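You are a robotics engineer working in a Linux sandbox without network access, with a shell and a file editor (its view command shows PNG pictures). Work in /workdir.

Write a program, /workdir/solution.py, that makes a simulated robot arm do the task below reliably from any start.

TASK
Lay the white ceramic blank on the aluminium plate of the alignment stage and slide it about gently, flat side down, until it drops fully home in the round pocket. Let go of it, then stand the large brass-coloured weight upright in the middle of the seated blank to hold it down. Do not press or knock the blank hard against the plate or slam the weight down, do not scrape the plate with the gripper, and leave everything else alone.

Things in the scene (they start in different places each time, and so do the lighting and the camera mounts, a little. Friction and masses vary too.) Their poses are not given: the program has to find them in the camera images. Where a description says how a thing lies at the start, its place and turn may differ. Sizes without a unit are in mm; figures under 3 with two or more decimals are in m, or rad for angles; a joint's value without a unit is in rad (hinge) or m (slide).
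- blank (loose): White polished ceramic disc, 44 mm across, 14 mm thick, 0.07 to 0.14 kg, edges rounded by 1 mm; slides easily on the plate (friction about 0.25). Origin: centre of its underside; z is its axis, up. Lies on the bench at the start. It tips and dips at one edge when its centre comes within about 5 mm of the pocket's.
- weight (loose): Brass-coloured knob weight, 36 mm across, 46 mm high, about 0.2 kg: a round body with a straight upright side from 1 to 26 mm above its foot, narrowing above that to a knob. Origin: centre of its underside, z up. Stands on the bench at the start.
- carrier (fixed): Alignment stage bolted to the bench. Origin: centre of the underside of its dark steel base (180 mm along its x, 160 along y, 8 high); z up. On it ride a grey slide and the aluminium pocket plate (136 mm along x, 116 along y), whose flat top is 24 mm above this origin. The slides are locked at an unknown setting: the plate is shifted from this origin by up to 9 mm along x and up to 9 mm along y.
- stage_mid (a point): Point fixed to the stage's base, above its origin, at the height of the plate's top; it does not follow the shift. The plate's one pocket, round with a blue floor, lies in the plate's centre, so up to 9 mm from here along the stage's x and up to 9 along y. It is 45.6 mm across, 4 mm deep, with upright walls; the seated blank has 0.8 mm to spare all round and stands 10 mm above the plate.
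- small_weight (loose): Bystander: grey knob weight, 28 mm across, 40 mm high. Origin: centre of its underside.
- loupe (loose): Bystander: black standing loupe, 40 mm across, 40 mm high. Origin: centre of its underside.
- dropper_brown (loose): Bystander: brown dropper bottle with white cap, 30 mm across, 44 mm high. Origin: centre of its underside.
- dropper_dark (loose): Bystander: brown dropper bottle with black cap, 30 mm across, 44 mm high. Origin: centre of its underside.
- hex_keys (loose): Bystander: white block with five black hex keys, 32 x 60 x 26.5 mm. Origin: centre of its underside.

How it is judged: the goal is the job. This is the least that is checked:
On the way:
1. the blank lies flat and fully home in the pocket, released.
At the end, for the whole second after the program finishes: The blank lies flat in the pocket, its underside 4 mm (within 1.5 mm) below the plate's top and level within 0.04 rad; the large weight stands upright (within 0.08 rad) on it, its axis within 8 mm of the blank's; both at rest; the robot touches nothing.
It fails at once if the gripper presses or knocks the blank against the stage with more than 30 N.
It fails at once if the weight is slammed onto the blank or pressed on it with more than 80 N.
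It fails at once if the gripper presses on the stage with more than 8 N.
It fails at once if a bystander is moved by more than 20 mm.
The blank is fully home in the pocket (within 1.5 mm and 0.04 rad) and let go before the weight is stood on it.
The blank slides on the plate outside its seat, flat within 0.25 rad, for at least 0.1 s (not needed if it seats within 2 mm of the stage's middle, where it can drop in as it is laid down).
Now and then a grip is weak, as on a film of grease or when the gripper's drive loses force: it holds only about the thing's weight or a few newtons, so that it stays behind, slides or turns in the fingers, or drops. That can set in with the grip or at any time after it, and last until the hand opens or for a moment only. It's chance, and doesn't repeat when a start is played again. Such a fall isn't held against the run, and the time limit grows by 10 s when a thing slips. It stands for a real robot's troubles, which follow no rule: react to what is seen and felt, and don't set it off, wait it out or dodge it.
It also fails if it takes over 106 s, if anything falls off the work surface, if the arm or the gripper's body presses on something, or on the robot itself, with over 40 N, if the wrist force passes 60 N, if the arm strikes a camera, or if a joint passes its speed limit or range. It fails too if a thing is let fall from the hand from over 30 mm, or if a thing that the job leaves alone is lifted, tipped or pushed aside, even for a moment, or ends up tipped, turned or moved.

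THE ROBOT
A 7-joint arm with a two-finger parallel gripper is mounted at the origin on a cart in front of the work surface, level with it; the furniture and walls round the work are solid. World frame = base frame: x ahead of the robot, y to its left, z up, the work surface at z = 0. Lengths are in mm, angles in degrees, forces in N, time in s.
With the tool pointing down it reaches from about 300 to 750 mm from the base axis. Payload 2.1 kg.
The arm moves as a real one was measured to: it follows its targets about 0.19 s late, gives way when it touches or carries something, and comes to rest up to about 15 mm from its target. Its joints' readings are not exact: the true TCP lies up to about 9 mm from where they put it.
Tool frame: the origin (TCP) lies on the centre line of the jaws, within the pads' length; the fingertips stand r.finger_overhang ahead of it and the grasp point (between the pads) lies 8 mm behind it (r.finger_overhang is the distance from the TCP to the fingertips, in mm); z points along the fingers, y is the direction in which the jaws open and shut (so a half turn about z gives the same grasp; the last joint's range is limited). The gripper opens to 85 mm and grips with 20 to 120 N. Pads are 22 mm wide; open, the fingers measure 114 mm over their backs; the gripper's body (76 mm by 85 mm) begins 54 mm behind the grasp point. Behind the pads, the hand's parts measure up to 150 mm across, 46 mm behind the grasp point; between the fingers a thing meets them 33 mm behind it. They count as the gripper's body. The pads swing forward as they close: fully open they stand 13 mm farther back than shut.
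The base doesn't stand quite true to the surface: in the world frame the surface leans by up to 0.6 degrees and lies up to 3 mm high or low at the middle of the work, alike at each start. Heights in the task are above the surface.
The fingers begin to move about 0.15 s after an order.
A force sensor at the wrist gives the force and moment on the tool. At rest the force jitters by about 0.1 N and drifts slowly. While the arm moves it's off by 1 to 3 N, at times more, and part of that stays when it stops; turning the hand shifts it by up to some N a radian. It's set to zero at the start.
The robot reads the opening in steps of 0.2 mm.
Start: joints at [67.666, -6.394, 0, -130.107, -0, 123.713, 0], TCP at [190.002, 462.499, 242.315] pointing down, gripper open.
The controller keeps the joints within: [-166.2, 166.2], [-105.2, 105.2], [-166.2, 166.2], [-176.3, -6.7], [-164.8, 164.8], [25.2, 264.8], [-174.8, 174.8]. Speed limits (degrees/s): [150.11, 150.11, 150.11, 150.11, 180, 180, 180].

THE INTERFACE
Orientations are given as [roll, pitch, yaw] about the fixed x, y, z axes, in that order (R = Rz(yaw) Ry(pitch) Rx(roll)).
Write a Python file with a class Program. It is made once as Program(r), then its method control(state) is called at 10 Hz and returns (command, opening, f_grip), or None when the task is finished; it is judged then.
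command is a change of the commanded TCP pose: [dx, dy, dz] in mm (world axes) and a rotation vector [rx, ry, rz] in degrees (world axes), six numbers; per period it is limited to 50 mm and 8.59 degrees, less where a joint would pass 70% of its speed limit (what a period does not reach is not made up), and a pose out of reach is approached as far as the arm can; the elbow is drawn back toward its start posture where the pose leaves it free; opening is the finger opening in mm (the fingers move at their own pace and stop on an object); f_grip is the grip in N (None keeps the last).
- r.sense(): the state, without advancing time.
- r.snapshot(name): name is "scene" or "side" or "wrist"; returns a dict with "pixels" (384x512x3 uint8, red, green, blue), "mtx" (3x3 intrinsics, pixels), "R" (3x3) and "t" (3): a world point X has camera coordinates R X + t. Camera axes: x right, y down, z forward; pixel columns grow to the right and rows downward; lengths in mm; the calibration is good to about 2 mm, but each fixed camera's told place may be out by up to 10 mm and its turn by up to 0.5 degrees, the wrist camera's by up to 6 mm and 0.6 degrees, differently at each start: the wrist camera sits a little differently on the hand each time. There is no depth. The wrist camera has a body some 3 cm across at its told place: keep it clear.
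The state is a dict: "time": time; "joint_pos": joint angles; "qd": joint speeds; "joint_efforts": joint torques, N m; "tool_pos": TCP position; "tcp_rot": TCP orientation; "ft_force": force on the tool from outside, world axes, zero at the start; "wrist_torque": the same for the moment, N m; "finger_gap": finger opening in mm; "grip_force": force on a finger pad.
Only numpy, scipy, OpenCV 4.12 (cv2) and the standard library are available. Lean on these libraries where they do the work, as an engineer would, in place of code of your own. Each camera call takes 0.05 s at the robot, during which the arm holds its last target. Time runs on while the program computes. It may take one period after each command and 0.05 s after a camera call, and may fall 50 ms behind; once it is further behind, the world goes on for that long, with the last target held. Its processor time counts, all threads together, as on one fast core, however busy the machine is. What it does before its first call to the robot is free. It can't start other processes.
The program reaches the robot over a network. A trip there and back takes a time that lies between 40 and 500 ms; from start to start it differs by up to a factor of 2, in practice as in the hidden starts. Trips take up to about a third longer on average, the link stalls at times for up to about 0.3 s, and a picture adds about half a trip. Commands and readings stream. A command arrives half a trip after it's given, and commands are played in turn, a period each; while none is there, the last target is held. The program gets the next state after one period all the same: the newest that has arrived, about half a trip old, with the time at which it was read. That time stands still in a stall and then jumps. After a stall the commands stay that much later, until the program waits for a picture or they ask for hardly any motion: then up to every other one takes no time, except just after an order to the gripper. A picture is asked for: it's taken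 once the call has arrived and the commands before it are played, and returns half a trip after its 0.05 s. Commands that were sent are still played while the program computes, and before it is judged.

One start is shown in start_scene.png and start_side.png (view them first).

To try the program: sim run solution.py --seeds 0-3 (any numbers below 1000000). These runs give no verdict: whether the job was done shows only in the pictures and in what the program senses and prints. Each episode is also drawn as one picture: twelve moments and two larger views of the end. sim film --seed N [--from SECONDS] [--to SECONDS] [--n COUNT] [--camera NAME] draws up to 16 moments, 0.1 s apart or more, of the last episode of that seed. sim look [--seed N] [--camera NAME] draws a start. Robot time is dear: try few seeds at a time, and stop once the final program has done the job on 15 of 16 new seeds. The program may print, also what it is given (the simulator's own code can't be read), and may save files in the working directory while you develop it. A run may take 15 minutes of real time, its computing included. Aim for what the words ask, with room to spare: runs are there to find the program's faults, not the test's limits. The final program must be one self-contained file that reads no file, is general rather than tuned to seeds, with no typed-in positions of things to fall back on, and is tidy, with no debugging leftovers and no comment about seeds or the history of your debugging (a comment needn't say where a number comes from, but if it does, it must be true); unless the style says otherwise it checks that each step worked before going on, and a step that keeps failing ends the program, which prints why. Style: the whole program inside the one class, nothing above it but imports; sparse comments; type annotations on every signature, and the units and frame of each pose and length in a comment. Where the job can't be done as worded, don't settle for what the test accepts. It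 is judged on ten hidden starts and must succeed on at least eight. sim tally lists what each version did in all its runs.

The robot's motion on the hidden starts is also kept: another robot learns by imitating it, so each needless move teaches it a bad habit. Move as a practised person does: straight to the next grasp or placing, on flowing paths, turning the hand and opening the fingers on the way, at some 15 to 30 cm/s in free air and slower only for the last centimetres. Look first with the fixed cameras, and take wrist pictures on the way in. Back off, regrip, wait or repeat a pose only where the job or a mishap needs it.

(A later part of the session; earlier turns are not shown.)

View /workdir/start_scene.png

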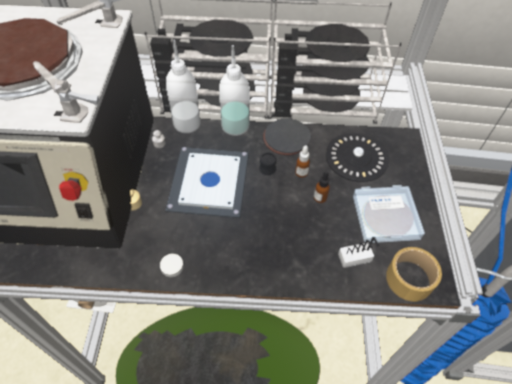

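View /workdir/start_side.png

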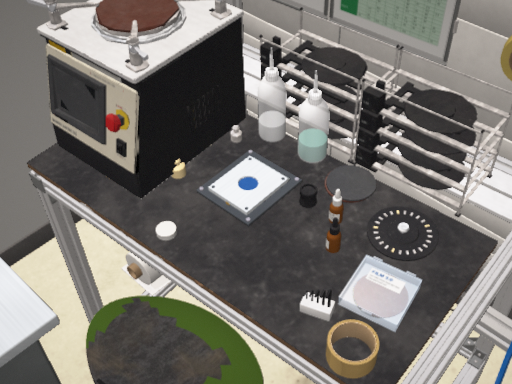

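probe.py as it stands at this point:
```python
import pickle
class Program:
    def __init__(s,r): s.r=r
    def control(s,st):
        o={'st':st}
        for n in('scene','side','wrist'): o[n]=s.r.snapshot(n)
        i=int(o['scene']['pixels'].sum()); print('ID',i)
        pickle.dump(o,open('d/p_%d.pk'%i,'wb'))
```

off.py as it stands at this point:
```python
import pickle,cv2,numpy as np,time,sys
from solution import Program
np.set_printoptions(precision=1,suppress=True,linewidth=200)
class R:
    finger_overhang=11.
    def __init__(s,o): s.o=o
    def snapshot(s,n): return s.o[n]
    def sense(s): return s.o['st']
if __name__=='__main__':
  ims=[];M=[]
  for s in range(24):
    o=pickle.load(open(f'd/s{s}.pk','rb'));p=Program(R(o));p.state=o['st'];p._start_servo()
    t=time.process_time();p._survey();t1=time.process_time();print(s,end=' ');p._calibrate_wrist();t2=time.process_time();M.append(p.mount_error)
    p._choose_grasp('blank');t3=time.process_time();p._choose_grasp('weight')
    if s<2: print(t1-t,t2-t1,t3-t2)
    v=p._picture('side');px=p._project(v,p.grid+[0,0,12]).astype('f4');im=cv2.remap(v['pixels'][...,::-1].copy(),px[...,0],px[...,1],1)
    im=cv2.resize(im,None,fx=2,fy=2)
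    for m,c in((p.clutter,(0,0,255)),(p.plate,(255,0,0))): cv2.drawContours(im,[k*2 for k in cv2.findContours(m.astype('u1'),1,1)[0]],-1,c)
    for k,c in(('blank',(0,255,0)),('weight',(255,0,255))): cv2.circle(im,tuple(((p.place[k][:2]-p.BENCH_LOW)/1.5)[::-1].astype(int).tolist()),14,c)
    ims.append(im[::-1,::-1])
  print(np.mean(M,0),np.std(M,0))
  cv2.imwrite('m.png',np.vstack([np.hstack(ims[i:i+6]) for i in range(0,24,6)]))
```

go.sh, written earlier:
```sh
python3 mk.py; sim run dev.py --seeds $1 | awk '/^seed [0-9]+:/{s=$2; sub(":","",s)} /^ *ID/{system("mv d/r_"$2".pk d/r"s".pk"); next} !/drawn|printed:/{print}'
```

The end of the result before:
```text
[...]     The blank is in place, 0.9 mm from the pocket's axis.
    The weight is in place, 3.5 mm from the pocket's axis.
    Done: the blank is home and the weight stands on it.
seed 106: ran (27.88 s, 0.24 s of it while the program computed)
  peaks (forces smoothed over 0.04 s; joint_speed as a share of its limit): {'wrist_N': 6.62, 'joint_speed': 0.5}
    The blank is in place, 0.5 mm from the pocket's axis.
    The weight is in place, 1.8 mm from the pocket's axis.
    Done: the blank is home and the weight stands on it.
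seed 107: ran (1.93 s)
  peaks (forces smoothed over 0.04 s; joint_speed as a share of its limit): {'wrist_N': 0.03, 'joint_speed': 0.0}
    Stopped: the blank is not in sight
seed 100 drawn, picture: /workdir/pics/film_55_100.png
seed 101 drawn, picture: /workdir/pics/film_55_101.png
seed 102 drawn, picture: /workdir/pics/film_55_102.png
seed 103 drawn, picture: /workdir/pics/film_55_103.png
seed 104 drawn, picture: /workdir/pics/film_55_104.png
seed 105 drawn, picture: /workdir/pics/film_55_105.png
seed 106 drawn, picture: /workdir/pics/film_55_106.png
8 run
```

```bash
cd /workdir; sim run probe.py --seeds 107 | awk '/^seed [0-9]+:/{s=$2; sub(":","",s)} /ID/{system("mv d/p_"$2".pk d/s"s".pk")}'; cat > v.py <<'E'
from off import *
o=pickle.load(open(f'd/s{sys.argv[1]}.pk','rb'));p=Program(R(o));p.state=o['st']
try:p._survey()
except Exception as e: print(e)
I=[]
for n in('scene','side'):
    v=p._picture(n);m=p._colour_masks(v)
    I.append(np.hstack([v['pixels'][60:300,60:380,::-1],np.dstack([m['pocket'],m['blank'],m['weight']])[60:300,60:380].astype('u1')*255]))
    _,l,st,c=cv2.connectedComponentsWithStats(m['blank'].astype('u1'))
    for i in range(1,len(c)):
        g=p._on_plane(v,c[i],7)
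        if 380<g[0]<790 and -540<g[1]<10 and st[i,4]>8: print(n,g,st[i,4])
cv2.imwrite('m.png',cv2.resize(np.vstack(I),None,fx=3,fy=3))
E
python3 v.py 107
```

View /workdir/m.png

```text
the blank is not in sight
scene [ 462.8 -372.     7. ] 33203
scene [ 751.7 -181.1    7. ] 136
scene [ 748.  -388.1    7. ] 102
scene [ 770.2 -524.9    7. ] 82
scene [ 757.1 -466.3    7. ] 10
scene [ 742.8 -467.7    7. ] 9
scene [ 730.1 -473.5    7. ] 13
scene [ 718.6 -482.2    7. ] 12
scene [ 709.4 -493.8    7. ] 10
scene [ 704.3 -507.5    7. ] 11
scene [ 702.8 -520.9    7. ] 12
scene [ 704.2 -536.     7. ] 13
scene [ 648.6 -333.4    7. ] 20
scene [ 625.6 -193.8    7. ] 19
scene [ 554.9 -277.5    7. ] 2953
scene [ 490.9 -360.2    7. ] 29
scene [ 482.2 -520.3    7. ] 526
scene [ 467.8 -219.9    7. ] 28
side [ 739.7 -167.4    7. ] 128
side [518.8 -39.3   7. ] 19
side [ 730.9 -348.1    7. ] 118
side [ 615.4 -185.1    7. ] 14
side [ 545.5 -264.3    7. ] 2581
side [ 788.7 -477.1    7. ] 13
side [ 777.1 -468.3    7. ] 9
side [ 638.6 -325.3    7. ] 17
side [ 749.3 -461.3    7. ] 10
side [ 734.8 -463.6    7. ] 11
side [ 760.5 -511.7    7. ] 95
side [ 721.6 -469.6    7. ] 12
side [ 710.2 -477.9    7. ] 14
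side [ 456.6 -212.2    7. ] 19
side [ 701.7 -489.2    7. ] 14
side [ 696.3 -502.8    7. ] 13
side [ 694.2 -517.6    7. ] 12
side [ 696.5 -531.5    7. ] 14
side [ 480.  -352.7    7. ] 21
side [ 472.1 -510.9    7. ] 532
```

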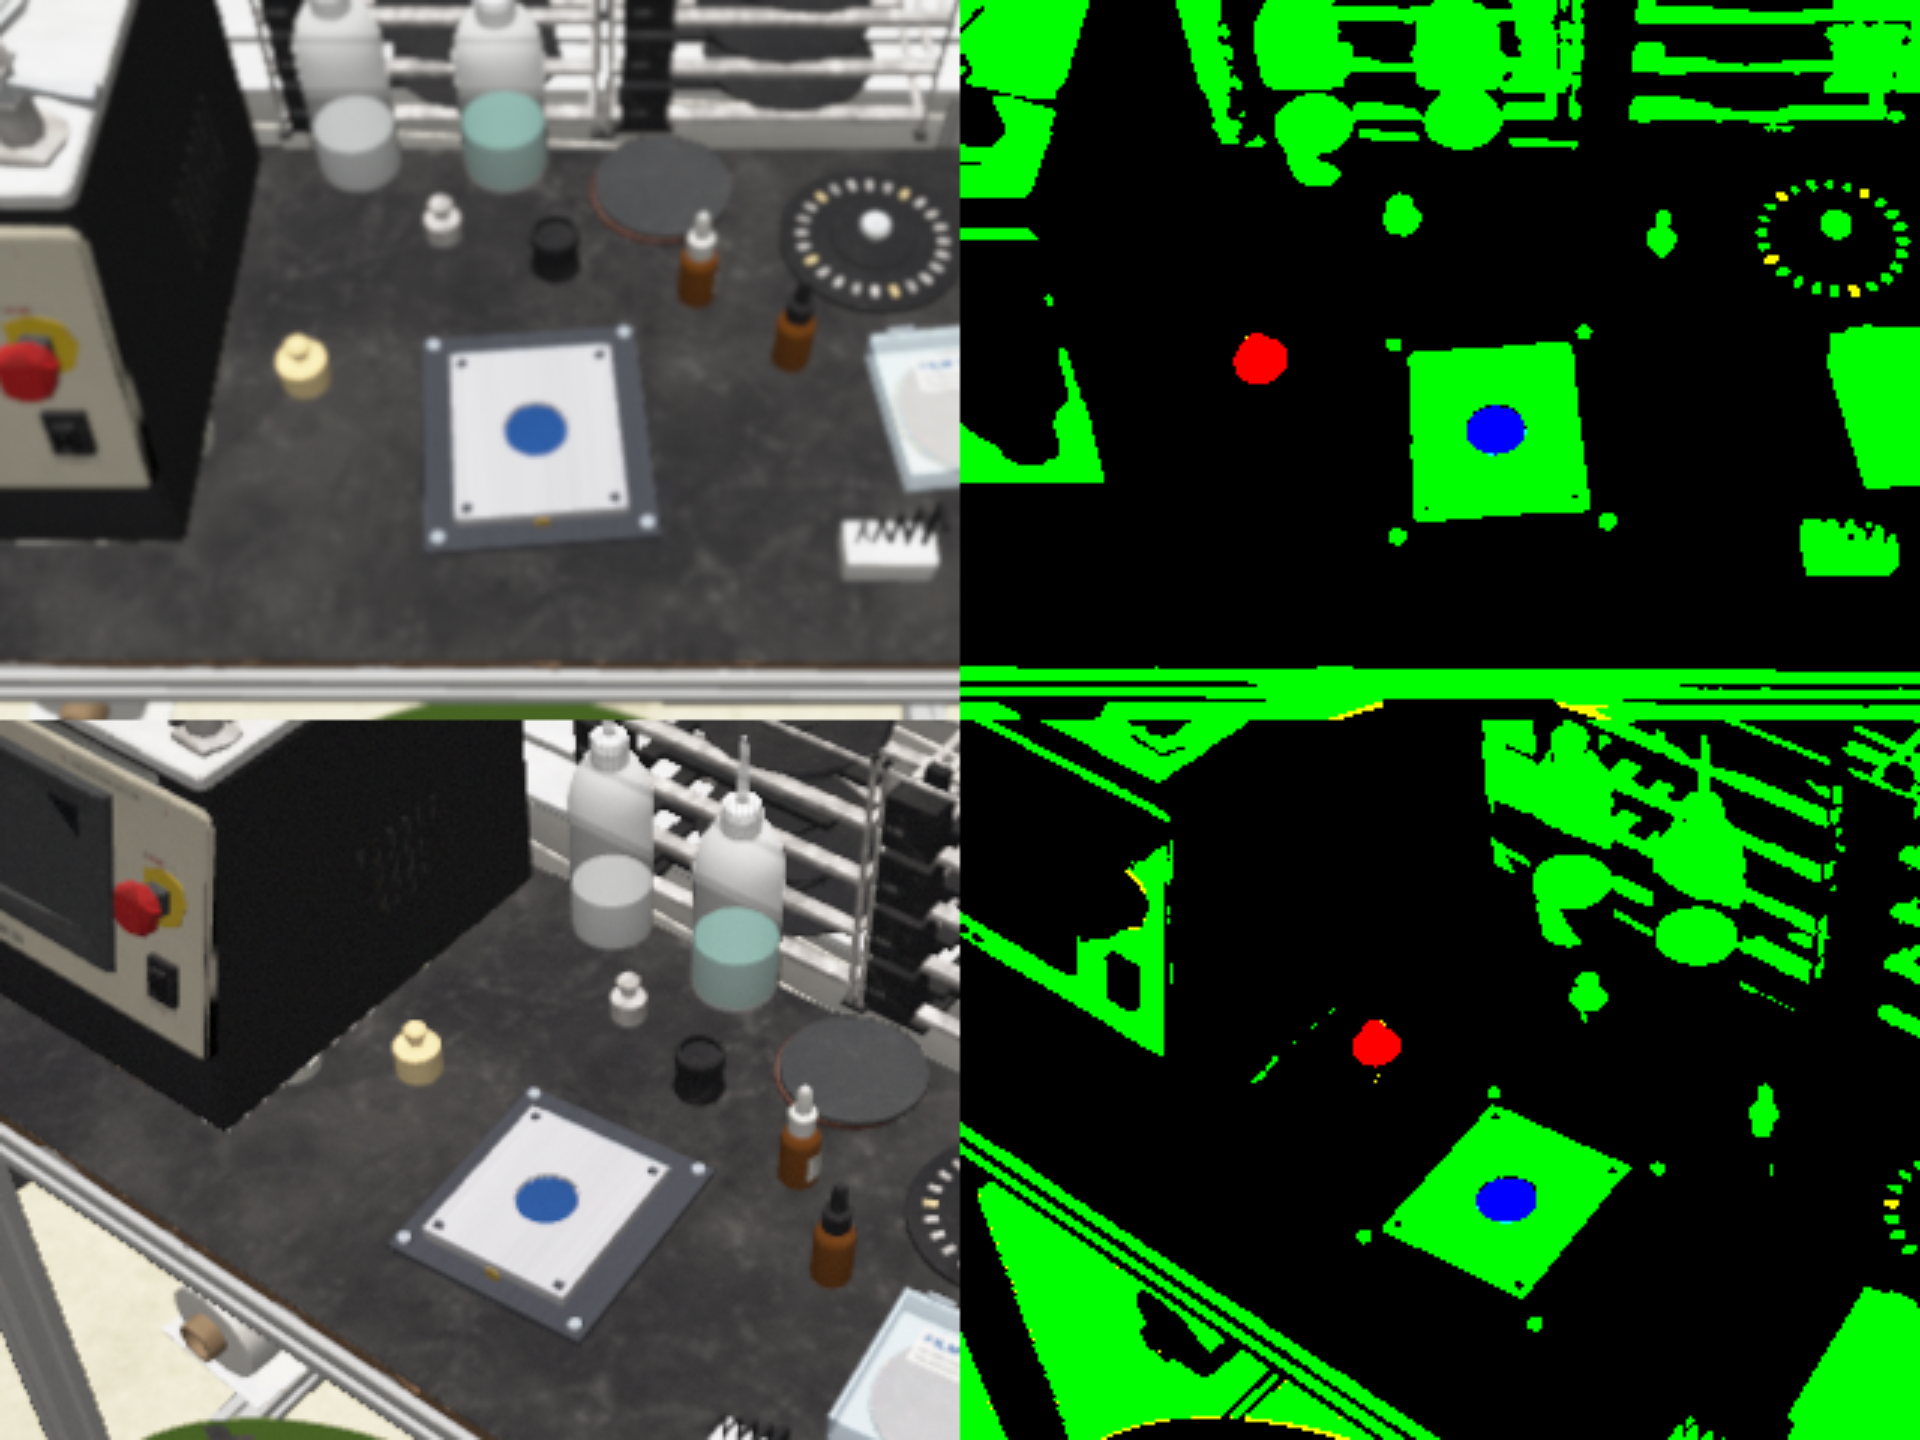

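```bash
cd /workdir; seq 200 271 | xargs -P4 -I{} sh -c 'echo {} $(sim look --seed {} --camera side)' | sort -n > looks.txt; python3 -c "
import cv2,numpy as np
I=[]
for l in open('looks.txt'):
    a=l.split();im=cv2.imread(a[-1])[105:265,100:320].copy();cv2.putText(im,a[0],(3,14),0,.5,(0,255,255));I.append(im)
cv2.imwrite('m.png',np.vstack([np.hstack(I[i:i+9]) for i in range(0,72,9)]))"
```

View /workdir/m.png

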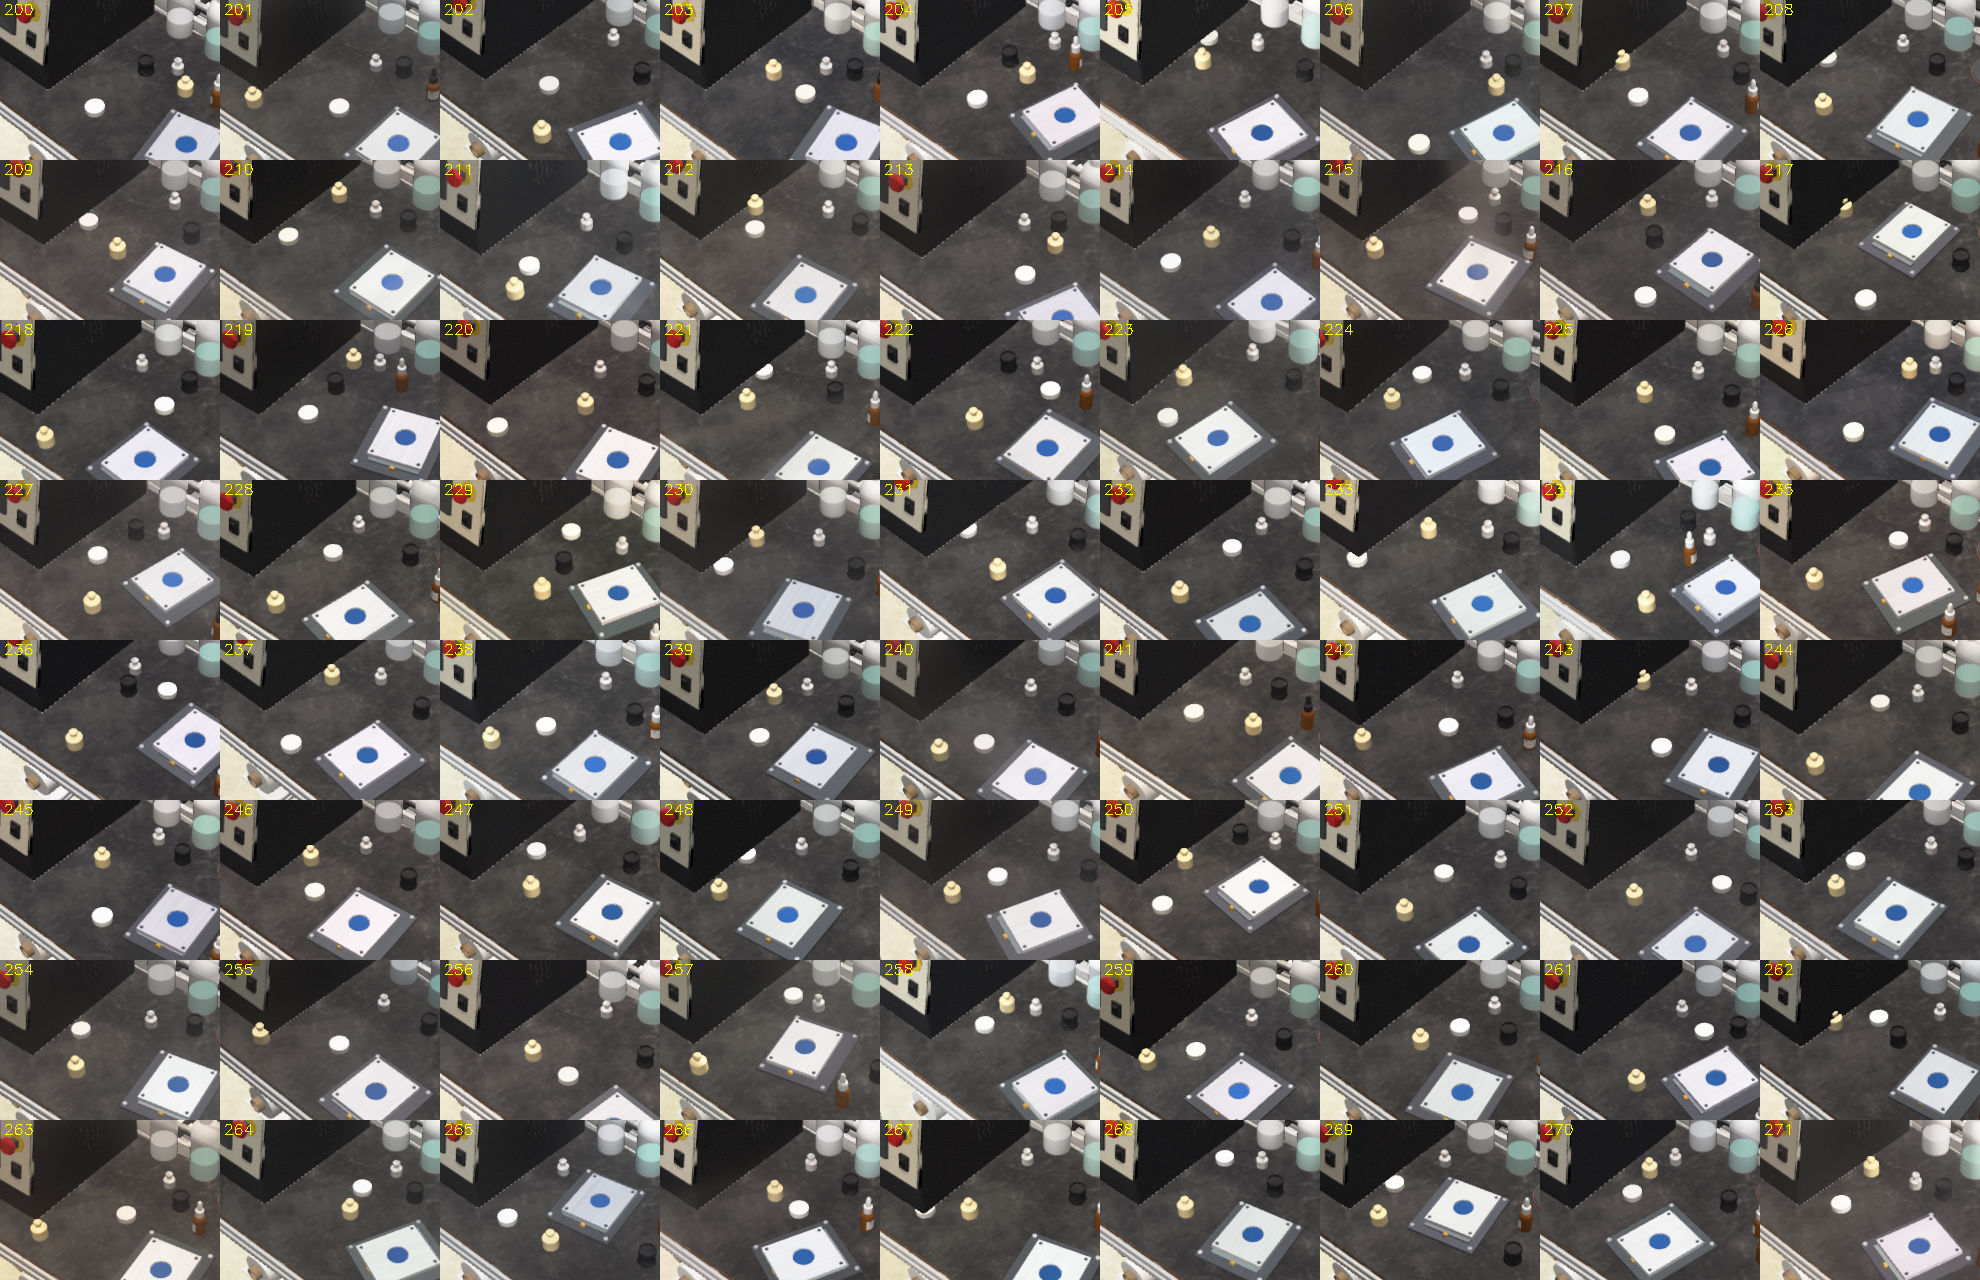

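```bash
cd /workdir && md5sum solution.py && cat solution.py
```

```bash
cd /workdir && cat probe.py v.py go.sh; sim tally
```

```text
24d8f11a36732b69622760368f2998cd  solution.py
from collections import deque
from collections.abc import Callable, Generator
from typing import Any

import cv2
import numpy as np
from scipy import ndimage
from scipy.optimize import least_squares
from scipy.spatial.transform import Rotation


class Program:
    """Slides the blank into the stage's pocket and stands the brass weight on it.

    Lengths are in mm, forces in N, times in s and places in the world frame, unless noted.
    A pose is the TCP's [x, y, z, azimuth, lean] (world frame; mm, degrees): the jaw axis is
    level, and the hand leans from the vertical toward the azimuth, its camera on the upper side.
    A thing's place is the centre of its underside; the pocket's is the centre of its rim.
    """

    Array = np.ndarray
    View = dict[str, Any]
    Steps = Generator[np.ndarray, None, Any]

    class Failure(Exception):
        """Ends the program."""

    class Mishap(Exception):
        """Spoils one try; the hand is empty."""

    PERIOD = 0.1  # s
    UP = np.array([0.0, 0.0, 1.0])

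    # Outlines of the round things as (radius, height) rings, in mm from their origins.
    RINGS = {
        "blank": [(20.8, 0), (21.8, 1), (21.8, 13), (20.8, 14)],
        "weight": [(17, 0), (18, 1), (18, 26), (16, 29), (9, 43), (5, 46)],
        "blank top": [(21.8, 14)],
        "pocket": [(21.8, -4)],
    }
    WIDTH = {"blank": 44.0, "weight": 36.0}  # mm
    GRIP = {"blank": 40.0, "weight": 50.0}  # N
    TIP_HEIGHT = {"blank": 5.6, "weight": 7.5}  # mm, lowest pad corner over the thing's underside
    PLATE_HALF = np.array([68.0, 58.0])  # plate frame, mm
    SCREWS = np.array([(60, 50, 0), (-60, 50, 0), (-60, -50, 0), (60, -50, 0)])  # plate frame, mm
    PLATE_TOP, POCKET_DEPTH, BLANK_HEIGHT, CLUTTER_HEIGHT = 24.0, 4.0, 14.0, 46.0  # mm

    # The cell's fixed furniture (world frame, mm): the lapping machine's front right corner, the
    # direction of its side wall and its height, and the part of the bench that is free to work on.
    MACHINE_CORNER = np.array([440.0, -48.0, 0.0])
    MACHINE_AXES = Rotation.from_euler("z", 4, degrees=True).as_matrix()
    MACHINE_HEIGHT = 335.0
    BENCH_LOW, BENCH_HIGH = np.array([380.0, -540.0]), np.array([790.0, 0.0])
    BENCH_LEVEL = -3.0  # mm, the bench's height by the leaning arm's readings
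    CELL = 3.0  # mm, grid of the clutter map

    # The arm: modified DH rows (a mm, d mm, alpha degrees), joint and flange stiffness (SI units),
    # joint friction (N m), and the pull per period of each joint back to the start posture.
    DH = [(0, 333, 0), (0, 0, -90), (0, 316, 90), (82.5, 0, 90), (-82.5, 384, -90), (0, 0, 90), (88, 0, 90)]
    FLANGE, TOOL = 107.0, 269.4  # mm from the last joint's origin
    JOINT_STIFFNESS = np.diag([40.0, 30, 50, 25, 35, 25, 10])
    FLANGE_STIFFNESS = np.diag([400.0, 400, 400, 15, 15, 15])
    FRICTION = np.array([0.7, 1.0, 0.7, 0.8, 0.55, 0.25, 0.25])
    POSTURE_PULL = 0.05 * np.array([0, 1, 1, 1, 1, 1, 0])
    SAG = 2.0  # N of the hand's weight that the arm does not hold up
    TO_SI = np.array([1e-3, 1e-3, 1e-3, 1, 1, 1])
    LAG = 0.36  # s, from a command to the reading that shows it

    STANDOFF = 85.0  # mm back along the fingers, where an approach begins
    LANDING = 13.0  # mm short of the pocket, where the blank is laid down
    PRESS = 3.5  # N on the plate while sliding
    OPEN = 62.0  # mm between the pads, round either thing
    TRIES = 4

    def __init__(self, r: Any) -> None:
        self.r = r
        self.state: dict[str, Any] = {}
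        self.opening, self.grip = 85.0, 40.0  # mm, N
        self.speed = 0.0  # mm/s along the path
        self.trim = np.zeros(6)  # world frame; mm, rad
        self.drag = np.zeros(7)  # side of each joint's friction, -1 to 1
        self.push = 0.0  # N, downward
        self.pressing = False
        self.forces: deque[np.ndarray] = deque(maxlen=7)  # world frame, N
        self.tare = np.zeros(3)  # world frame, N
        self.held: str | None = None
        self.in_hand = np.zeros(3)  # the held thing's place; tool frame, mm
        self.mount: tuple[np.ndarray, np.ndarray] | None = None
        self.mount_error = np.zeros(3)  # tool frame, mm
        self.machine = self.MACHINE_CORNER  # world frame, mm
        self.place: dict[str, np.ndarray] = {}  # world frame, mm
        self.steps = self._job()

    def control(self, state: dict[str, Any]) -> tuple[np.ndarray, float, float] | None:
        self.state = state
        try:
            return next(self.steps), self.opening, self.grip
        except StopIteration:
            return None
        except self.Failure as why:
            print(f"Stopped: {why}")
            return None

    # ---------------------------------------------------------------- the job

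    def _job(self) -> Steps:
        self._start_servo()
        self._survey()
        self._calibrate_wrist()
        via = self._way_round_machine()
        for kind, put in (("blank", self._seat_blank), ("weight", self._stand_weight)):
            for attempt in range(self.TRIES):
                try:
                    if attempt:
                        yield from self._find_again(kind)
                    yield from self._pick(kind, via)
                    yield from put()
                    break
                except self.Mishap as why:
                    print(f"{self.state['time']:.1f} s: {why}")
                    via = []
            else:
                raise self.Failure(f"the {kind} is not in place after {self.TRIES} tries")
            via = [self._backed(self.pose, 45)]
        print("Done: the blank is home and the weight stands on it.")

    def _way_round_machine(self) -> list[Array]:
        """Poses that take the hand from its start past the machine's front."""
        x, y, _ = self.MACHINE_CORNER
        return [np.array([x - 125, y + 170, 235, 0, 0]), np.array([x - 100, y - 140, 190, -85, 35])]

    def _pick(self, kind: str, via: list[Array]) -> Steps:
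        """Comes in along the fingers, correcting by two wrist pictures, and grips the thing."""
        self.clutter &= np.linalg.norm(self.grid[..., :2] - self.place[kind][:2], axis=-1) > 36
        azimuth, lean = self._choose_grasp(kind)
        self.opening = self.OPEN
        for back, speed, last, reach in ((self.STANDOFF, 280, 100, 36), (16, 120, 30, 8)):
            grasp = self._holding(kind, self.place[kind], azimuth, lean)
            yield from self._move(via + [self._backed(grasp, back)], speed, last)
            via = []
            place, support = self._locate_resting(self._picture("wrist"), kind, self.place[kind], reach)
            if support < (0.3 if self._machine_distance(place) > 10 else 0.2):
                raise self.Mishap(f"the {kind} is not where it was expected")
            self.place[kind] = place
        grasp = self._holding(kind, self.place[kind], azimuth, lean)
        self._zero_force()
        if (yield from self._move([grasp], 30, until=lambda: np.linalg.norm(self.state["ft_force"] - self.tare) > 6)):
            raise self.Mishap(f"the hand met something on its way to the {kind}")
        yield from self._settle()
        self.opening, self.grip = 0.0, self.GRIP[kind]
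        yield from self._wait(0.5)
        view = self._picture("wrist")
        tcp, rot = view["hand"]
        # The jaws have centred the thing between them.
        self.in_hand = rot.T @ (self.place[kind] - tcp) * [1, 0, 1]
        self.held = kind
        self._check_grip()
        self._look_in_hand(view, 5, 0.0)

    def _check_grip(self) -> None:
        """Notes where the thing in the hand is, as long as it is there."""
        kind = self.held
        if self.state["finger_gap"] < self.WIDTH[kind] - 9:
            self.held, self.pressing, self.push = None, False, 0.0
            raise self.Mishap(f"the {kind} slipped from the fingers")
        self.place[kind] = self.state["tool_pos"] + self._measured_rotation() @ self.in_hand

    def _look_in_hand(self, view: View, reach: float, least: float) -> bool:
        """Takes over how the thing sits in the hand if it differs by more than least (mm); False if unseen."""
        tcp, rot = view["hand"]
        place, support = self._locate(view, self.held, tcp + rot @ self.in_hand, reach)
        seen = rot.T @ (place - tcp)
        if support > 0.58 and np.linalg.norm(seen - self.in_hand) > least:
            self.in_hand = seen
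        return support > 0.4

    def _carry(self, offset: float) -> Steps:
        """Sets the thing in the hand down on the stage, an offset (mm) short of its destination.

        Returns how much higher than expected it touched, in mm.
        """
        kind, lean = self.held, self.pose[4]
        source = self.place[kind]
        azimuth = self._choose_setdown(kind, lean)
        short = offset * np.array([np.cos(np.radians(azimuth)), np.sin(np.radians(azimuth)), 0])

        def landing() -> np.ndarray:
            tcp = self._destination(kind) + short - self._rotation(azimuth, lean) @ self.in_hand
            return np.r_[tcp, azimuth, lean]

        lift = np.r_[self.pose[:3] - 100 * self._rotation(self.pose[3], lean / 2)[:, 2], self.pose[3:]]
        yield from self._move([lift, self._backed(landing(), self.STANDOFF)], 250, 60)
        view = self._picture("wrist")
        self._check_grip()
        if not self._locate_plate(view, 36) and kind == "blank":
            raise self.Failure("the wrist camera does not show the plate")
        if not self._look_in_hand(view, 10, 2.5) and self.state["grip_force"] < 0.3:
            self.held, self.place[kind] = None, source
            raise self.Mishap(f"the {kind} stayed behind")
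        self._zero_force()
        above = landing() + [0, 0, 7, 0, 0]
        if not (yield from self._move([self._backed(above, 8), above], 90, 12, lambda: self._load() > 4)):
            self._zero_force()
        if kind == "weight":
            yield from self._wait(1.5, lambda: self._load() > 2 or np.linalg.norm(self._offset()[:2]) < 2)
        yield from self._move([above - [0, 0, 18, 0, 0]], 12, 12, lambda: self._load() > 2)
        self._rest_at_height()
        self.pressing, bearing = True, 0
        for _ in range(30):
            bearing = bearing + 1 if self._load() > 2.2 else 0
            if bearing == 2:
                return self.state["tool_pos"][2] - landing()[2]
            yield self._servo()
        raise self.Failure(f"nothing was felt under the {kind}")

    def _seat_blank(self) -> Steps:
        """Lays the blank beside the pocket and slides it there, then round about, until it drops."""
        if abs((yield from self._carry(self.LANDING))) > 4:
            yield from self._let_go(45)
            raise self.Mishap("the blank did not come down flat")
        view = self._picture("wrist")
        self._locate_plate(view, 8)
        tcp, rot = view["hand"]
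        goal = np.r_[(self.place["pocket"] - rot @ self.in_hand)[:2], self.pose[2:]]

        def dropped() -> bool:
            return self.state["tool_pos"][2] < tcp[2] - 0.75 * self.POCKET_DEPTH

        turn = np.arange(1, 25) * np.pi / 4
        spiral = goal + np.c_[np.cos(turn), np.sin(turn), np.zeros((24, 3))] * (0.8 + 0.15 * turn[:, None])
        yield from self._move([goal], 12, until=dropped)
        yield from self._wait(1.5, until=dropped)
        yield from self._move(list(spiral), 7, until=dropped)
        home = dropped()
        yield from self._let_go(45)
        if not home:
            raise self.Mishap("the blank did not drop into the pocket")
        self._check_placed("blank", 0.0, 2.3)

    def _stand_weight(self) -> Steps:
        yield from self._carry(0.0)
        yield from self._let_go(70)
        self._check_placed("weight", self.BLANK_HEIGHT, 5.5)

    def _let_go(self, back: float) -> Steps:
        """Opens the fingers and draws them back (mm)."""
        self._rest_at_height()
        self.pose[:2] = self.state["tool_pos"][:2]
        self.opening = self.OPEN
        self.held, self.pressing, self.push = None, False, 0.0
        yield from self._wait(0.4)
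        yield from self._move([self._backed(self.pose, back)], 150, 40)

    def _check_placed(self, kind: str, height: float, tolerance: float) -> None:
        """Sees that a thing is on the pocket's axis, within a tolerance, at a height over its floor (mm)."""
        view = self._picture("wrist")
        self._locate_plate(view, 10)
        home = self.place["pocket"] + (height - self.POCKET_DEPTH) * self.UP
        place, support = self._locate(view, kind, home, 15, level=True)
        if support < 0.4 or np.linalg.norm(place - home) > tolerance:
            raise self.Mishap(f"the {kind} is not where it belongs")
        print(f"The {kind} is in place, {np.linalg.norm(place - home):.1f} mm from the pocket's axis.")

    def _find_again(self, kind: str) -> Steps:
        """Rises over the place where a thing was last known to be and looks for it."""
        self.opening = self.OPEN
        guess = np.r_[self.place[kind][:2], self._bench_level()]
        azimuth, lean = self.pose[3:]
        lookout = self._backed(self._holding(kind, guess + self.PLATE_TOP * self.UP, azimuth, lean), self.STANDOFF)
        yield from self._move([np.r_[self.pose[:2], lookout[2:]], lookout], 200)
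        view = self._picture("wrist")
        fits = [self._locate(view, kind, guess + z * self.UP, 80) for z in (0.0, self.PLATE_TOP + 3)]
        place, support = max(fits, key=lambda fit: fit[1])
        if support < 0.5:
            views = [self._picture("scene"), self._picture("side")]
            found = [entry for view in views for entry in self._spot(view, self._colour_masks(view), kind, 0.0)]
            if not found:
                raise self.Mishap(f"the {kind} is not in sight")
            place = max(found, key=lambda entry: entry[0])[1]
        self.place[kind] = place

    def _zero_force(self) -> None:
        self.tare = np.median(self.forces, axis=0)

    def _load(self) -> float:
        """Upward force on the hand since it was last in free air, N."""
        return float(self.state["ft_force"][2] - self.tare[2])

    # ---------------------------------------------------------------- choosing poses

    @staticmethod
    def _rotation(azimuth: Any, lean: Any) -> Array:
        """Tool axes in the world frame, for angles in degrees."""
        angles = np.stack(np.broadcast_arrays(180.0, lean, azimuth), axis=-1)
        return Rotation.from_euler("xyz", angles, degrees=True).as_matrix()

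    def _backed(self, pose: Array, distance: float) -> Array:
        """A pose drawn back along the fingers by a distance (mm)."""
        return np.r_[pose[:3] - distance * self._rotation(*pose[3:])[:, 2], pose[3:]]

    def _fingertips(self, gap: float) -> float:
        """Reach of the fingertips past the TCP at an opening, mm."""
        return self.r.finger_overhang - 13 * (gap / 85) ** 2.6

    def _holding(self, kind: str, place: Array, azimuth: float, lean: float) -> Array:
< truncated lines 307-524 >
... axis=-1)

        turns = np.radians(np.arange(0, 180, 4))
        self.plate_turn = max(turns, key=lambda turn: np.count_nonzero(footprint(turn) & bright))
        self.plate = footprint(self.plate_turn)
        from_plate = ndimage.distance_transform_edt(~self.plate) * self.CELL
        self.stage = from_plate < 30
        tall = both("any", (10.0, 20.0)) & (from_plate > 36) & (self._machine_distance(self.grid) > 10)
        self.clutter = ndimage.binary_opening(tall, np.ones((3, 3)))

    def _calibrate_wrist(self) -> None:
        """Measures where the wrist camera really sits, from the dark faces of the open pads."""
        view = self._picture("wrist")
        tcp, rot = self.state["tool_pos"], self._measured_rotation()
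        gap = self.state["finger_gap"]
        tip = self._fingertips(85.0)
        arc = np.linspace(0, np.pi / 2, 6)
        edge = [(6.5 + 4.5 * np.cos(a), tip - 4.5 + 4.5 * np.sin(a)) for a in arc] + [(11, tip - 37.5)]
        # Each face in the tool frame (mm); on the camera's side the rubber's edge is dark as well.
        face = np.array([(sx * x, gap / 2 + (1.3 if sx < 0 else 0), z) for x, z in edge for sx in (1, -1)])
        pads = [(face * [1, side, 1]) @ rot.T for side in (1, -1)]
        darkness = -np.log(view["pixels"].mean(axis=2) + 15)
        seen, support = self._fit(view, darkness, pads, tcp, 10, False, 0.0)
        if support < 0.4:
            raise self.Failure("the wrist camera does not show the fingers")
        self.mount = rot.T @ (view["eye"] - tcp), rot.T @ view["R"].T  # as told; tool frame
        self.mount_error = rot.T @ (tcp - seen)

    def _locate(self, view: View, kind: str, guess: Array, reach: float, level: bool = False) -> tuple[Array, float]:
        """A thing's place from a wrist picture, and the share of its outline that was seen."""
        red, _, blue = np.moveaxis(view["pixels"].astype(np.float32), -1, 0)
        warmth = red - blue
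        shapes, bleed = [kind], 0.0
        if self._on_bench(guess):
            image = red / 150 + (warmth / 100 if kind == "weight" else 0)
            # An overexposed thing spreads by up to a pixel or so; the dark finger link gauges the exposure.
            bleed = float(np.clip((np.median(red[350:380, 330:400]) - 40) / 90, 0, 1.2))
            shapes += ["blank top"] if kind == "blank" else []
        elif kind == "weight":
            image = np.clip(warmth, -15, None) / 80
        else:
            # Against the pale, bluish plate only the blank's top stands out.
            shapes, image = ["blank top"], red / 150 + np.clip(warmth, -25, None) / 50
        fits = [self._fit(view, image, [self._solid(shape)], guess, reach, level, bleed) for shape in shapes]
        place, support = fits[-1] if fits[-1][1] > fits[0][1] + 0.08 else fits[0]
        # A round thing of another size fits too, but at a height where this one cannot be.
        plausible = -10 < place[2] - self._bench_level() < (16 if self._on_bench(guess) else np.inf)
        return place, support * plausible

    def _locate_resting(self, view: View, kind: str, guess: Array, reach: float) -> tuple[Array, float]:
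        """As _locate; a thing that rests on the plate takes its height from the plate's screws."""
        if self._on_bench(guess):
            guess = np.r_[guess[:2], self._bench_level()]
        place, support = self._locate(view, kind, guess, reach)
        offset = Rotation.from_euler("z", -self.plate_turn).apply(place - self.place["pocket"])
        if np.any(np.abs(offset[:2]) > self.PLATE_HALF):
            return place, support
        self._locate_plate(view, 36)
        height = self.place["pocket"][2]
        if kind == "weight" and np.linalg.norm(offset[:2]) < self.WIDTH["blank"] / 2:
            height = self._destination(kind)[2]
        elif kind == "blank" and np.linalg.norm(offset[:2]) < 5:
            height -= self.POCKET_DEPTH / 2
        return self._locate(view, kind, self._on_plane(view, self._project(view, place), height), 6, level=True)

    def _locate_plate(self, view: View, reach: float) -> bool:
        """Fixes the pocket's place from the plate's corner screws, and moves the survey with it; False if unseen."""
        def screws(plate: np.ndarray) -> np.ndarray:
            return plate[:3] + Rotation.from_euler("z", plate[3]).apply(self.SCREWS)

        step = 0.25  # mm
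        x, y = np.meshgrid(*2 * [np.arange(-6.5, 6.6, step)])
        head = np.clip(2 * (np.hypot(x, y) - 3.6), 0, 1).astype(np.float32)
        span = np.arange(-reach - 6.5, reach + 6.6, step)
        patch = np.stack(np.meshgrid(span, span, [0.0]), axis=-1)[:, :, 0]
        guess = np.r_[self.place["pocket"], self.plate_turn]
        red = view["pixels"][..., 0].astype(np.float32)
        seen, pixels = [], []
        for index, screw in enumerate(screws(guess)):
            flat = cv2.remap(red, self._project(view, screw + patch).astype(np.float32), None, cv2.INTER_LINEAR)
            _, likeness, _, where = cv2.minMaxLoc(cv2.matchTemplate(flat, head, cv2.TM_CCOEFF_NORMED))
            if likeness > 0.85:
                seen.append(index)
                pixels.append(self._project(view, screw + np.r_[np.array(where) * step - reach, 0]))
        if len(seen) < 2:
            return False

        def misfit(plate: np.ndarray) -> np.ndarray:
            return np.r_[(self._project(view, screws(plate)[seen]) - pixels).ravel(), 0.05 * (plate[2] - guess[2])]

        plate = least_squares(misfit, guess, loss="soft_l1")
        shift = plate.x[:3] - guess[:3]
        if np.abs(plate.fun).max() > 4 or abs(shift[2]) > 12:
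            return False
        self.plate_turn = plate.x[3]
        self._shift_survey(shift)
        return True

    def _outline(self, view: View, solid: Array) -> tuple[Array, Array]:
        """Evenly spread points on a convex solid's silhouette, and their outward image normals."""
        pixels = self._project(view, solid)
        hull = cv2.convexHull(pixels.astype(np.float32), returnPoints=False)[:, 0]
        hull = np.r_[hull, hull[0]]
        edges = np.diff(pixels[hull], axis=0)
        run = np.r_[0, np.cumsum(np.linalg.norm(edges, axis=1))]
        at = np.linspace(0, run[-1], 90, endpoint=False)
        points = np.stack([np.interp(at, run, column) for column in solid[hull].T], axis=1)
        normals = edges[np.searchsorted(run, at, side="right") - 1, ::-1] * [1, -1]
        return points, normals / np.linalg.norm(normals, axis=1, keepdims=True)

    def _fit(
        self, view: View, image: Array, solids: list[Array], guess: Array, reach: float, level: bool, bleed: float
    ) -> tuple[Array, float]:
        """Shifts solids, bright in the image, on to their edges, within reach (mm); level keeps the height."""
        image = cv2.GaussianBlur(image.astype(np.float32), (0, 0), 0.8)
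        points, normals = map(np.vstack, zip(*(self._outline(view, guess + solid) for solid in solids)))
        points -= guess
        scale = view["mtx"][0, 0] / np.linalg.norm(guess - view["eye"])  # pixels per mm
        span = np.arange(-reach, reach + 0.1, max(reach / 22, 2 / scale))
        trials = guess + np.stack(np.meshgrid(span, span, [0.0]), axis=-1).reshape(-1, 3)
        free = np.array([1, 1, 0 if level else 1])
        if not level:
            line = (guess - view["eye"]) / np.linalg.norm(guess - view["eye"])
            trials = np.vstack([trials - 3 * line, trials + 3 * line])
        pixels = self._project(view, trials[:, None] + points[::3])
        width = max(2.5, 0.7 * (span[1] - span[0]) * scale) * normals[::3]
        contrast = self._sample(image, pixels - width) - self._sample(image, pixels + width)
        place = trials[np.clip(contrast, -0.1, 0.25).sum(axis=1).argmax()]
        for window in (6, 4, 3, 2):
            pixels = self._project(view, place + points)
            offsets = np.arange(-window - 1, window + 1.1, 0.25)
            profile = self._sample(image, pixels[:, None] + offsets[:, None] * normals[:, None])
            fall = profile[:, :-8] - profile[:, 8:]
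            peak = fall.argmax(axis=1)
            good = (fall.max(axis=1) > 0.06) & (peak > 0) & (peak < fall.shape[1] - 1)
            if good.sum() < 10:
                return guess, 0.0
            edges = (pixels + (offsets[4 + peak, None] - bleed) * normals)[good]

            def misfit(shift: np.ndarray) -> np.ndarray:
                across = (self._project(view, guess + shift * free + points[good]) - edges) * normals[good]
                return np.r_[across.sum(axis=1), np.full(16, 0.1 * shift[2])]

            fit = least_squares(misfit, place - guess, loss="cauchy", f_scale=window / 5, ftol=1e-4)
            place = guess + fit.x * free
        return place, np.count_nonzero(np.abs(fit.fun[:-16]) < 1.2) / len(points)

    # ---------------------------------------------------------------- moving

    def _measured_rotation(self) -> Array:
        return Rotation.from_euler("xyz", self.state["tcp_rot"], degrees=True).as_matrix()

    def _offset(self) -> Array:
        """From the wanted to the measured TCP; world frame, mm."""
        return self.state["tool_pos"] - self.pose[:3]

    def _start_servo(self) -> None:
        self.posture = np.radians(self.state["joint_pos"])
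        self.pose = np.r_[self.state["tool_pos"], self.state["tcp_rot"][2], 0.0]
        self.aim = self.pose[:3].copy(), self._rotation(*self.pose[3:])
        self.sent = self.pose[:3].copy(), self._measured_rotation()
        self.trail = [(self.state["time"], self.pose.copy())]

    @staticmethod
    def _difference(a: tuple[Array, Array], b: tuple[Array, Array]) -> Array:
        """From (position, rotation) b to a; world frame; mm, rad."""
        return np.r_[a[0] - b[0], Rotation.from_matrix(a[1] @ b[1].T).as_rotvec()]

    @staticmethod
    def _shifted(frame: tuple[Array, Array], shift: Array) -> tuple[Array, Array]:
        return frame[0] + shift[:3], Rotation.from_rotvec(shift[3:]).as_matrix() @ frame[1]

    def _jacobians(self, joints: Array) -> list[Array]:
        """Jacobians of the TCP and of the flange; SI units."""
        origin, rot, links = np.zeros(3), np.eye(3), []
        for (a, d, alpha), angle in zip(self.DH, joints):
            origin = origin + a * rot[:, 0]
            rot = rot @ Rotation.from_euler("XZ", [np.radians(alpha), angle]).as_matrix()
            origin = origin + d * rot[:, 2]
            links.append((origin, rot[:, 2]))
        origins, axes = map(np.array, zip(*links))
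        ends = [origin + length * rot[:, 2] for length in (self.TOOL, self.FLANGE)]
        return [np.c_[np.cross(axes, end - origins) / 1000, axes].T for end in ends]

    def _servo(self) -> Array:
        """One period's command toward self.pose, making up for the arm's friction and sag."""
        if self.held:
            self._check_grip()
        self.forces.append(self.state["ft_force"])
        now = self.state["time"]
        then, before = self.trail[-1]
        if now - then > 2 * self.PERIOD:
            self.trail.append((now - self.PERIOD, before))
        self.trail = self.trail[-15:] + [(max(now, then + 0.01), self.pose.copy())]
        times, poses = map(np.array, zip(*self.trail))
        moments = now - self.LAG + np.array([-0.15, 0, 0.15])
        recent = np.array([np.interp(moments, times, column) for column in poses.T]).T
        due, velocity = recent.mean(axis=0), (recent[2] - recent[0])[:3] / 0.3
        pace = np.linalg.norm(velocity)
        measured = self.state["tool_pos"], self._measured_rotation()
        error = self._difference((due[:3], self._rotation(*due[3:])), measured)
        # Along a fast path the error is mostly the link's delay.
        error[:3] -= velocity * (velocity @ error[:3]) / (pace**2 + 30**2)
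        if self.pressing:
            error[2] = 0
            self.push = float(np.clip(self.push + 0.2 * (self.PRESS - self._load()), -8, 14))
        limit = np.array([4, 4, 4, 0.02, 0.02, 0.02])
        self.trim += 0.14 * np.clip(error, -limit, limit) * np.clip(1.4 - pace / 60, 0, 1)
        self.trim = np.clip(self.trim, -3 * limit, 3 * limit)

        joints = np.radians(self.state["joint_pos"])
        tool, flange = self._jacobians(joints)
        inverse = np.linalg.pinv(tool)
        aim = self._shifted((self.pose[:3], self._rotation(*self.pose[3:])), self.trim)
        travel = inverse @ (self._difference(aim, self.aim) * self.TO_SI)
        travel += (np.eye(7) - inverse @ tool) @ (self.POSTURE_PULL * (self.posture - joints))
        self.drag = np.clip(self.drag + travel / np.radians(0.15), -1, 1)
        stiffness = self.JOINT_STIFFNESS + flange.T @ self.FLANGE_STIFFNESS @ flange
        torque = self.FRICTION * self.drag + (self.SAG - self.push) * tool[2]
        target = self._shifted(aim, tool @ np.linalg.solve(stiffness, torque) / self.TO_SI)
        step = self._difference(target, self.sent)
        self.aim, self.sent = aim, target
        return np.r_[step[:3], np.degrees(step[3:])]

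    def _move(
        self, poses: list[Array], speed: float, last: float = 0, until: Callable[[], bool] | None = None
    ) -> Steps:
        """Follows a rounded path through poses at speed, ending at last (both mm/s); True if until() stopped it."""
        path = np.array([self.pose, *poses])
        for _ in range(4):
            cuts = np.stack([0.75 * path[:-1] + 0.25 * path[1:], 0.25 * path[:-1] + 0.75 * path[1:]], axis=1)
            path = np.vstack([path[0], cuts.reshape(-1, 5), path[-1]])
        run = np.r_[0, np.cumsum(np.linalg.norm(np.diff(path, axis=0) * [1, 1, 1, 2.5, 3.5], axis=1))]
        done = 0.0
        while done < run[-1]:
            if until and until():
                self.speed = 0.0
                return True
            braking = np.sqrt(last**2 + 2 * min(1.5 * speed, 350) * (run[-1] - done))
            self.speed = min(max(speed, self.speed - 60), self.speed + 60, braking)
            done += self.speed * self.PERIOD
            self.pose = np.array([np.interp(done, run, column) for column in path.T])
            yield self._servo()
        self.speed = min(self.speed, last)
        return False

    def _wait(self, seconds: float, until: Callable[[], bool] | None = None) -> Steps:
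        for _ in range(round(seconds / self.PERIOD)):
            if until and until():
                return
            yield self._servo()

    def _settle(self) -> Steps:
        """Holds the pose until the hand has come to it."""
        def there() -> bool:
            jaws = self._rotation(self.pose[3], 0.0)
            return np.all(np.abs(self._offset() @ jaws) < (1.8, 3, 1.1))

        yield from self._wait(0.2)
        yield from self._wait(2.0, there)

    def _rest_at_height(self) -> None:
        """Makes the height at which the hand has stopped its target."""
        shift = self._offset()[2]
        self.pose[2] += shift
        self.aim[0][2] += shift
        self.trail = [(self.state["time"], self.pose.copy())]
        self.speed = 0.0
```

```text
import pickle
class Program:
    def __init__(s,r): s.r=r
    def control(s,st):
        o={'st':st}
        for n in('scene','side','wrist'): o[n]=s.r.snapshot(n)
        i=int(o['scene']['pixels'].sum()); print('ID',i)
        pickle.dump(o,open('d/p_%d.pk'%i,'wb'))
from off import *
o=pickle.load(open(f'd/s{sys.argv[1]}.pk','rb'));p=Program(R(o));p.state=o['st']
try:p._survey()
except Exception as e: print(e)
I=[]
for n in('scene','side'):
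    v=p._picture(n);m=p._colour_masks(v)
    I.append(np.hstack([v['pixels'][60:300,60:380,::-1],np.dstack([m['pocket'],m['blank'],m['weight']])[60:300,60:380].astype('u1')*255]))
    _,l,st,c=cv2.connectedComponentsWithStats(m['blank'].astype('u1'))
    for i in range(1,len(c)):
        g=p._on_plane(v,c[i],7)
        if 380<g[0]<790 and -540<g[1]<10 and st[i,4]>8: print(n,g,st[i,4])
cv2.imwrite('m.png',cv2.resize(np.vstack(I),None,fx=3,fy=3))
python3 mk.py; sim run dev.py --seeds $1 | awk '/^seed [0-9]+:/{s=$2; sub(":","",s)} /^ *ID/{system("mv d/r_"$2".pk d/r"s".pk"); next} !/drawn|printed:/{print}'
version 1, probe.py: 4 runs, on seeds 0-3; peak wrist force 0 N, highest fall 0 mm, largest shift of a thing to be left alone 0 mm
version 2, probe2.py: 1 runs, on seeds 2; peak wrist force 3 N, highest fall 0 mm, largest shift of a thing to be left alone 0 mm
version 3, probe2.py: 1 runs, on seeds 2; peak wrist force 11 N, highest fall 0 mm, largest shift of a thing to be left alone 0 mm
version 4, probe.py: 25 runs, on seeds 0-23,107; peak wrist force 0 N, highest fall 0 mm, largest shift of a thing to be left alone 0 mm
version 5, dev.py: 1 runs, on seeds 2; peak wrist force 14 N, highest fall 0 mm, largest shift of a thing to be left alone 0 mm
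version 6, dev.py: 4 runs, on seeds 0,3,7,17; peak wrist force 7 N, highest fall 27 mm, largest shift of a thing to be left alone 0 mm
version 7, dev.py: 4 runs, on seeds 1,6,13,16; peak wrist force 6 N, highest fall 0 mm, largest shift of a thing to be left alone 0 mm
version 8, dev.py: 6 runs, on seeds 4,8,18-19,21,23; peak wrist force 8 N, highest fall 0 mm, largest shift of a thing to be left alone 0 mm
version 9, dev.py: 1 runs, on seeds 9; peak wrist force 6 N, highest fall 0 mm, largest shift of a thing to be left alone 0 mm
version 10, dev.py: 1 runs, on seeds 14; peak wrist force 6 N, highest fall 0 mm, largest shift of a thing to be left alone 0 mm
version 11, solution.py as it stands: 8 runs, on seeds 100-107; peak wrist force 7 N, highest fall 0 mm, largest shift of a thing to be left alone 0 mm
```

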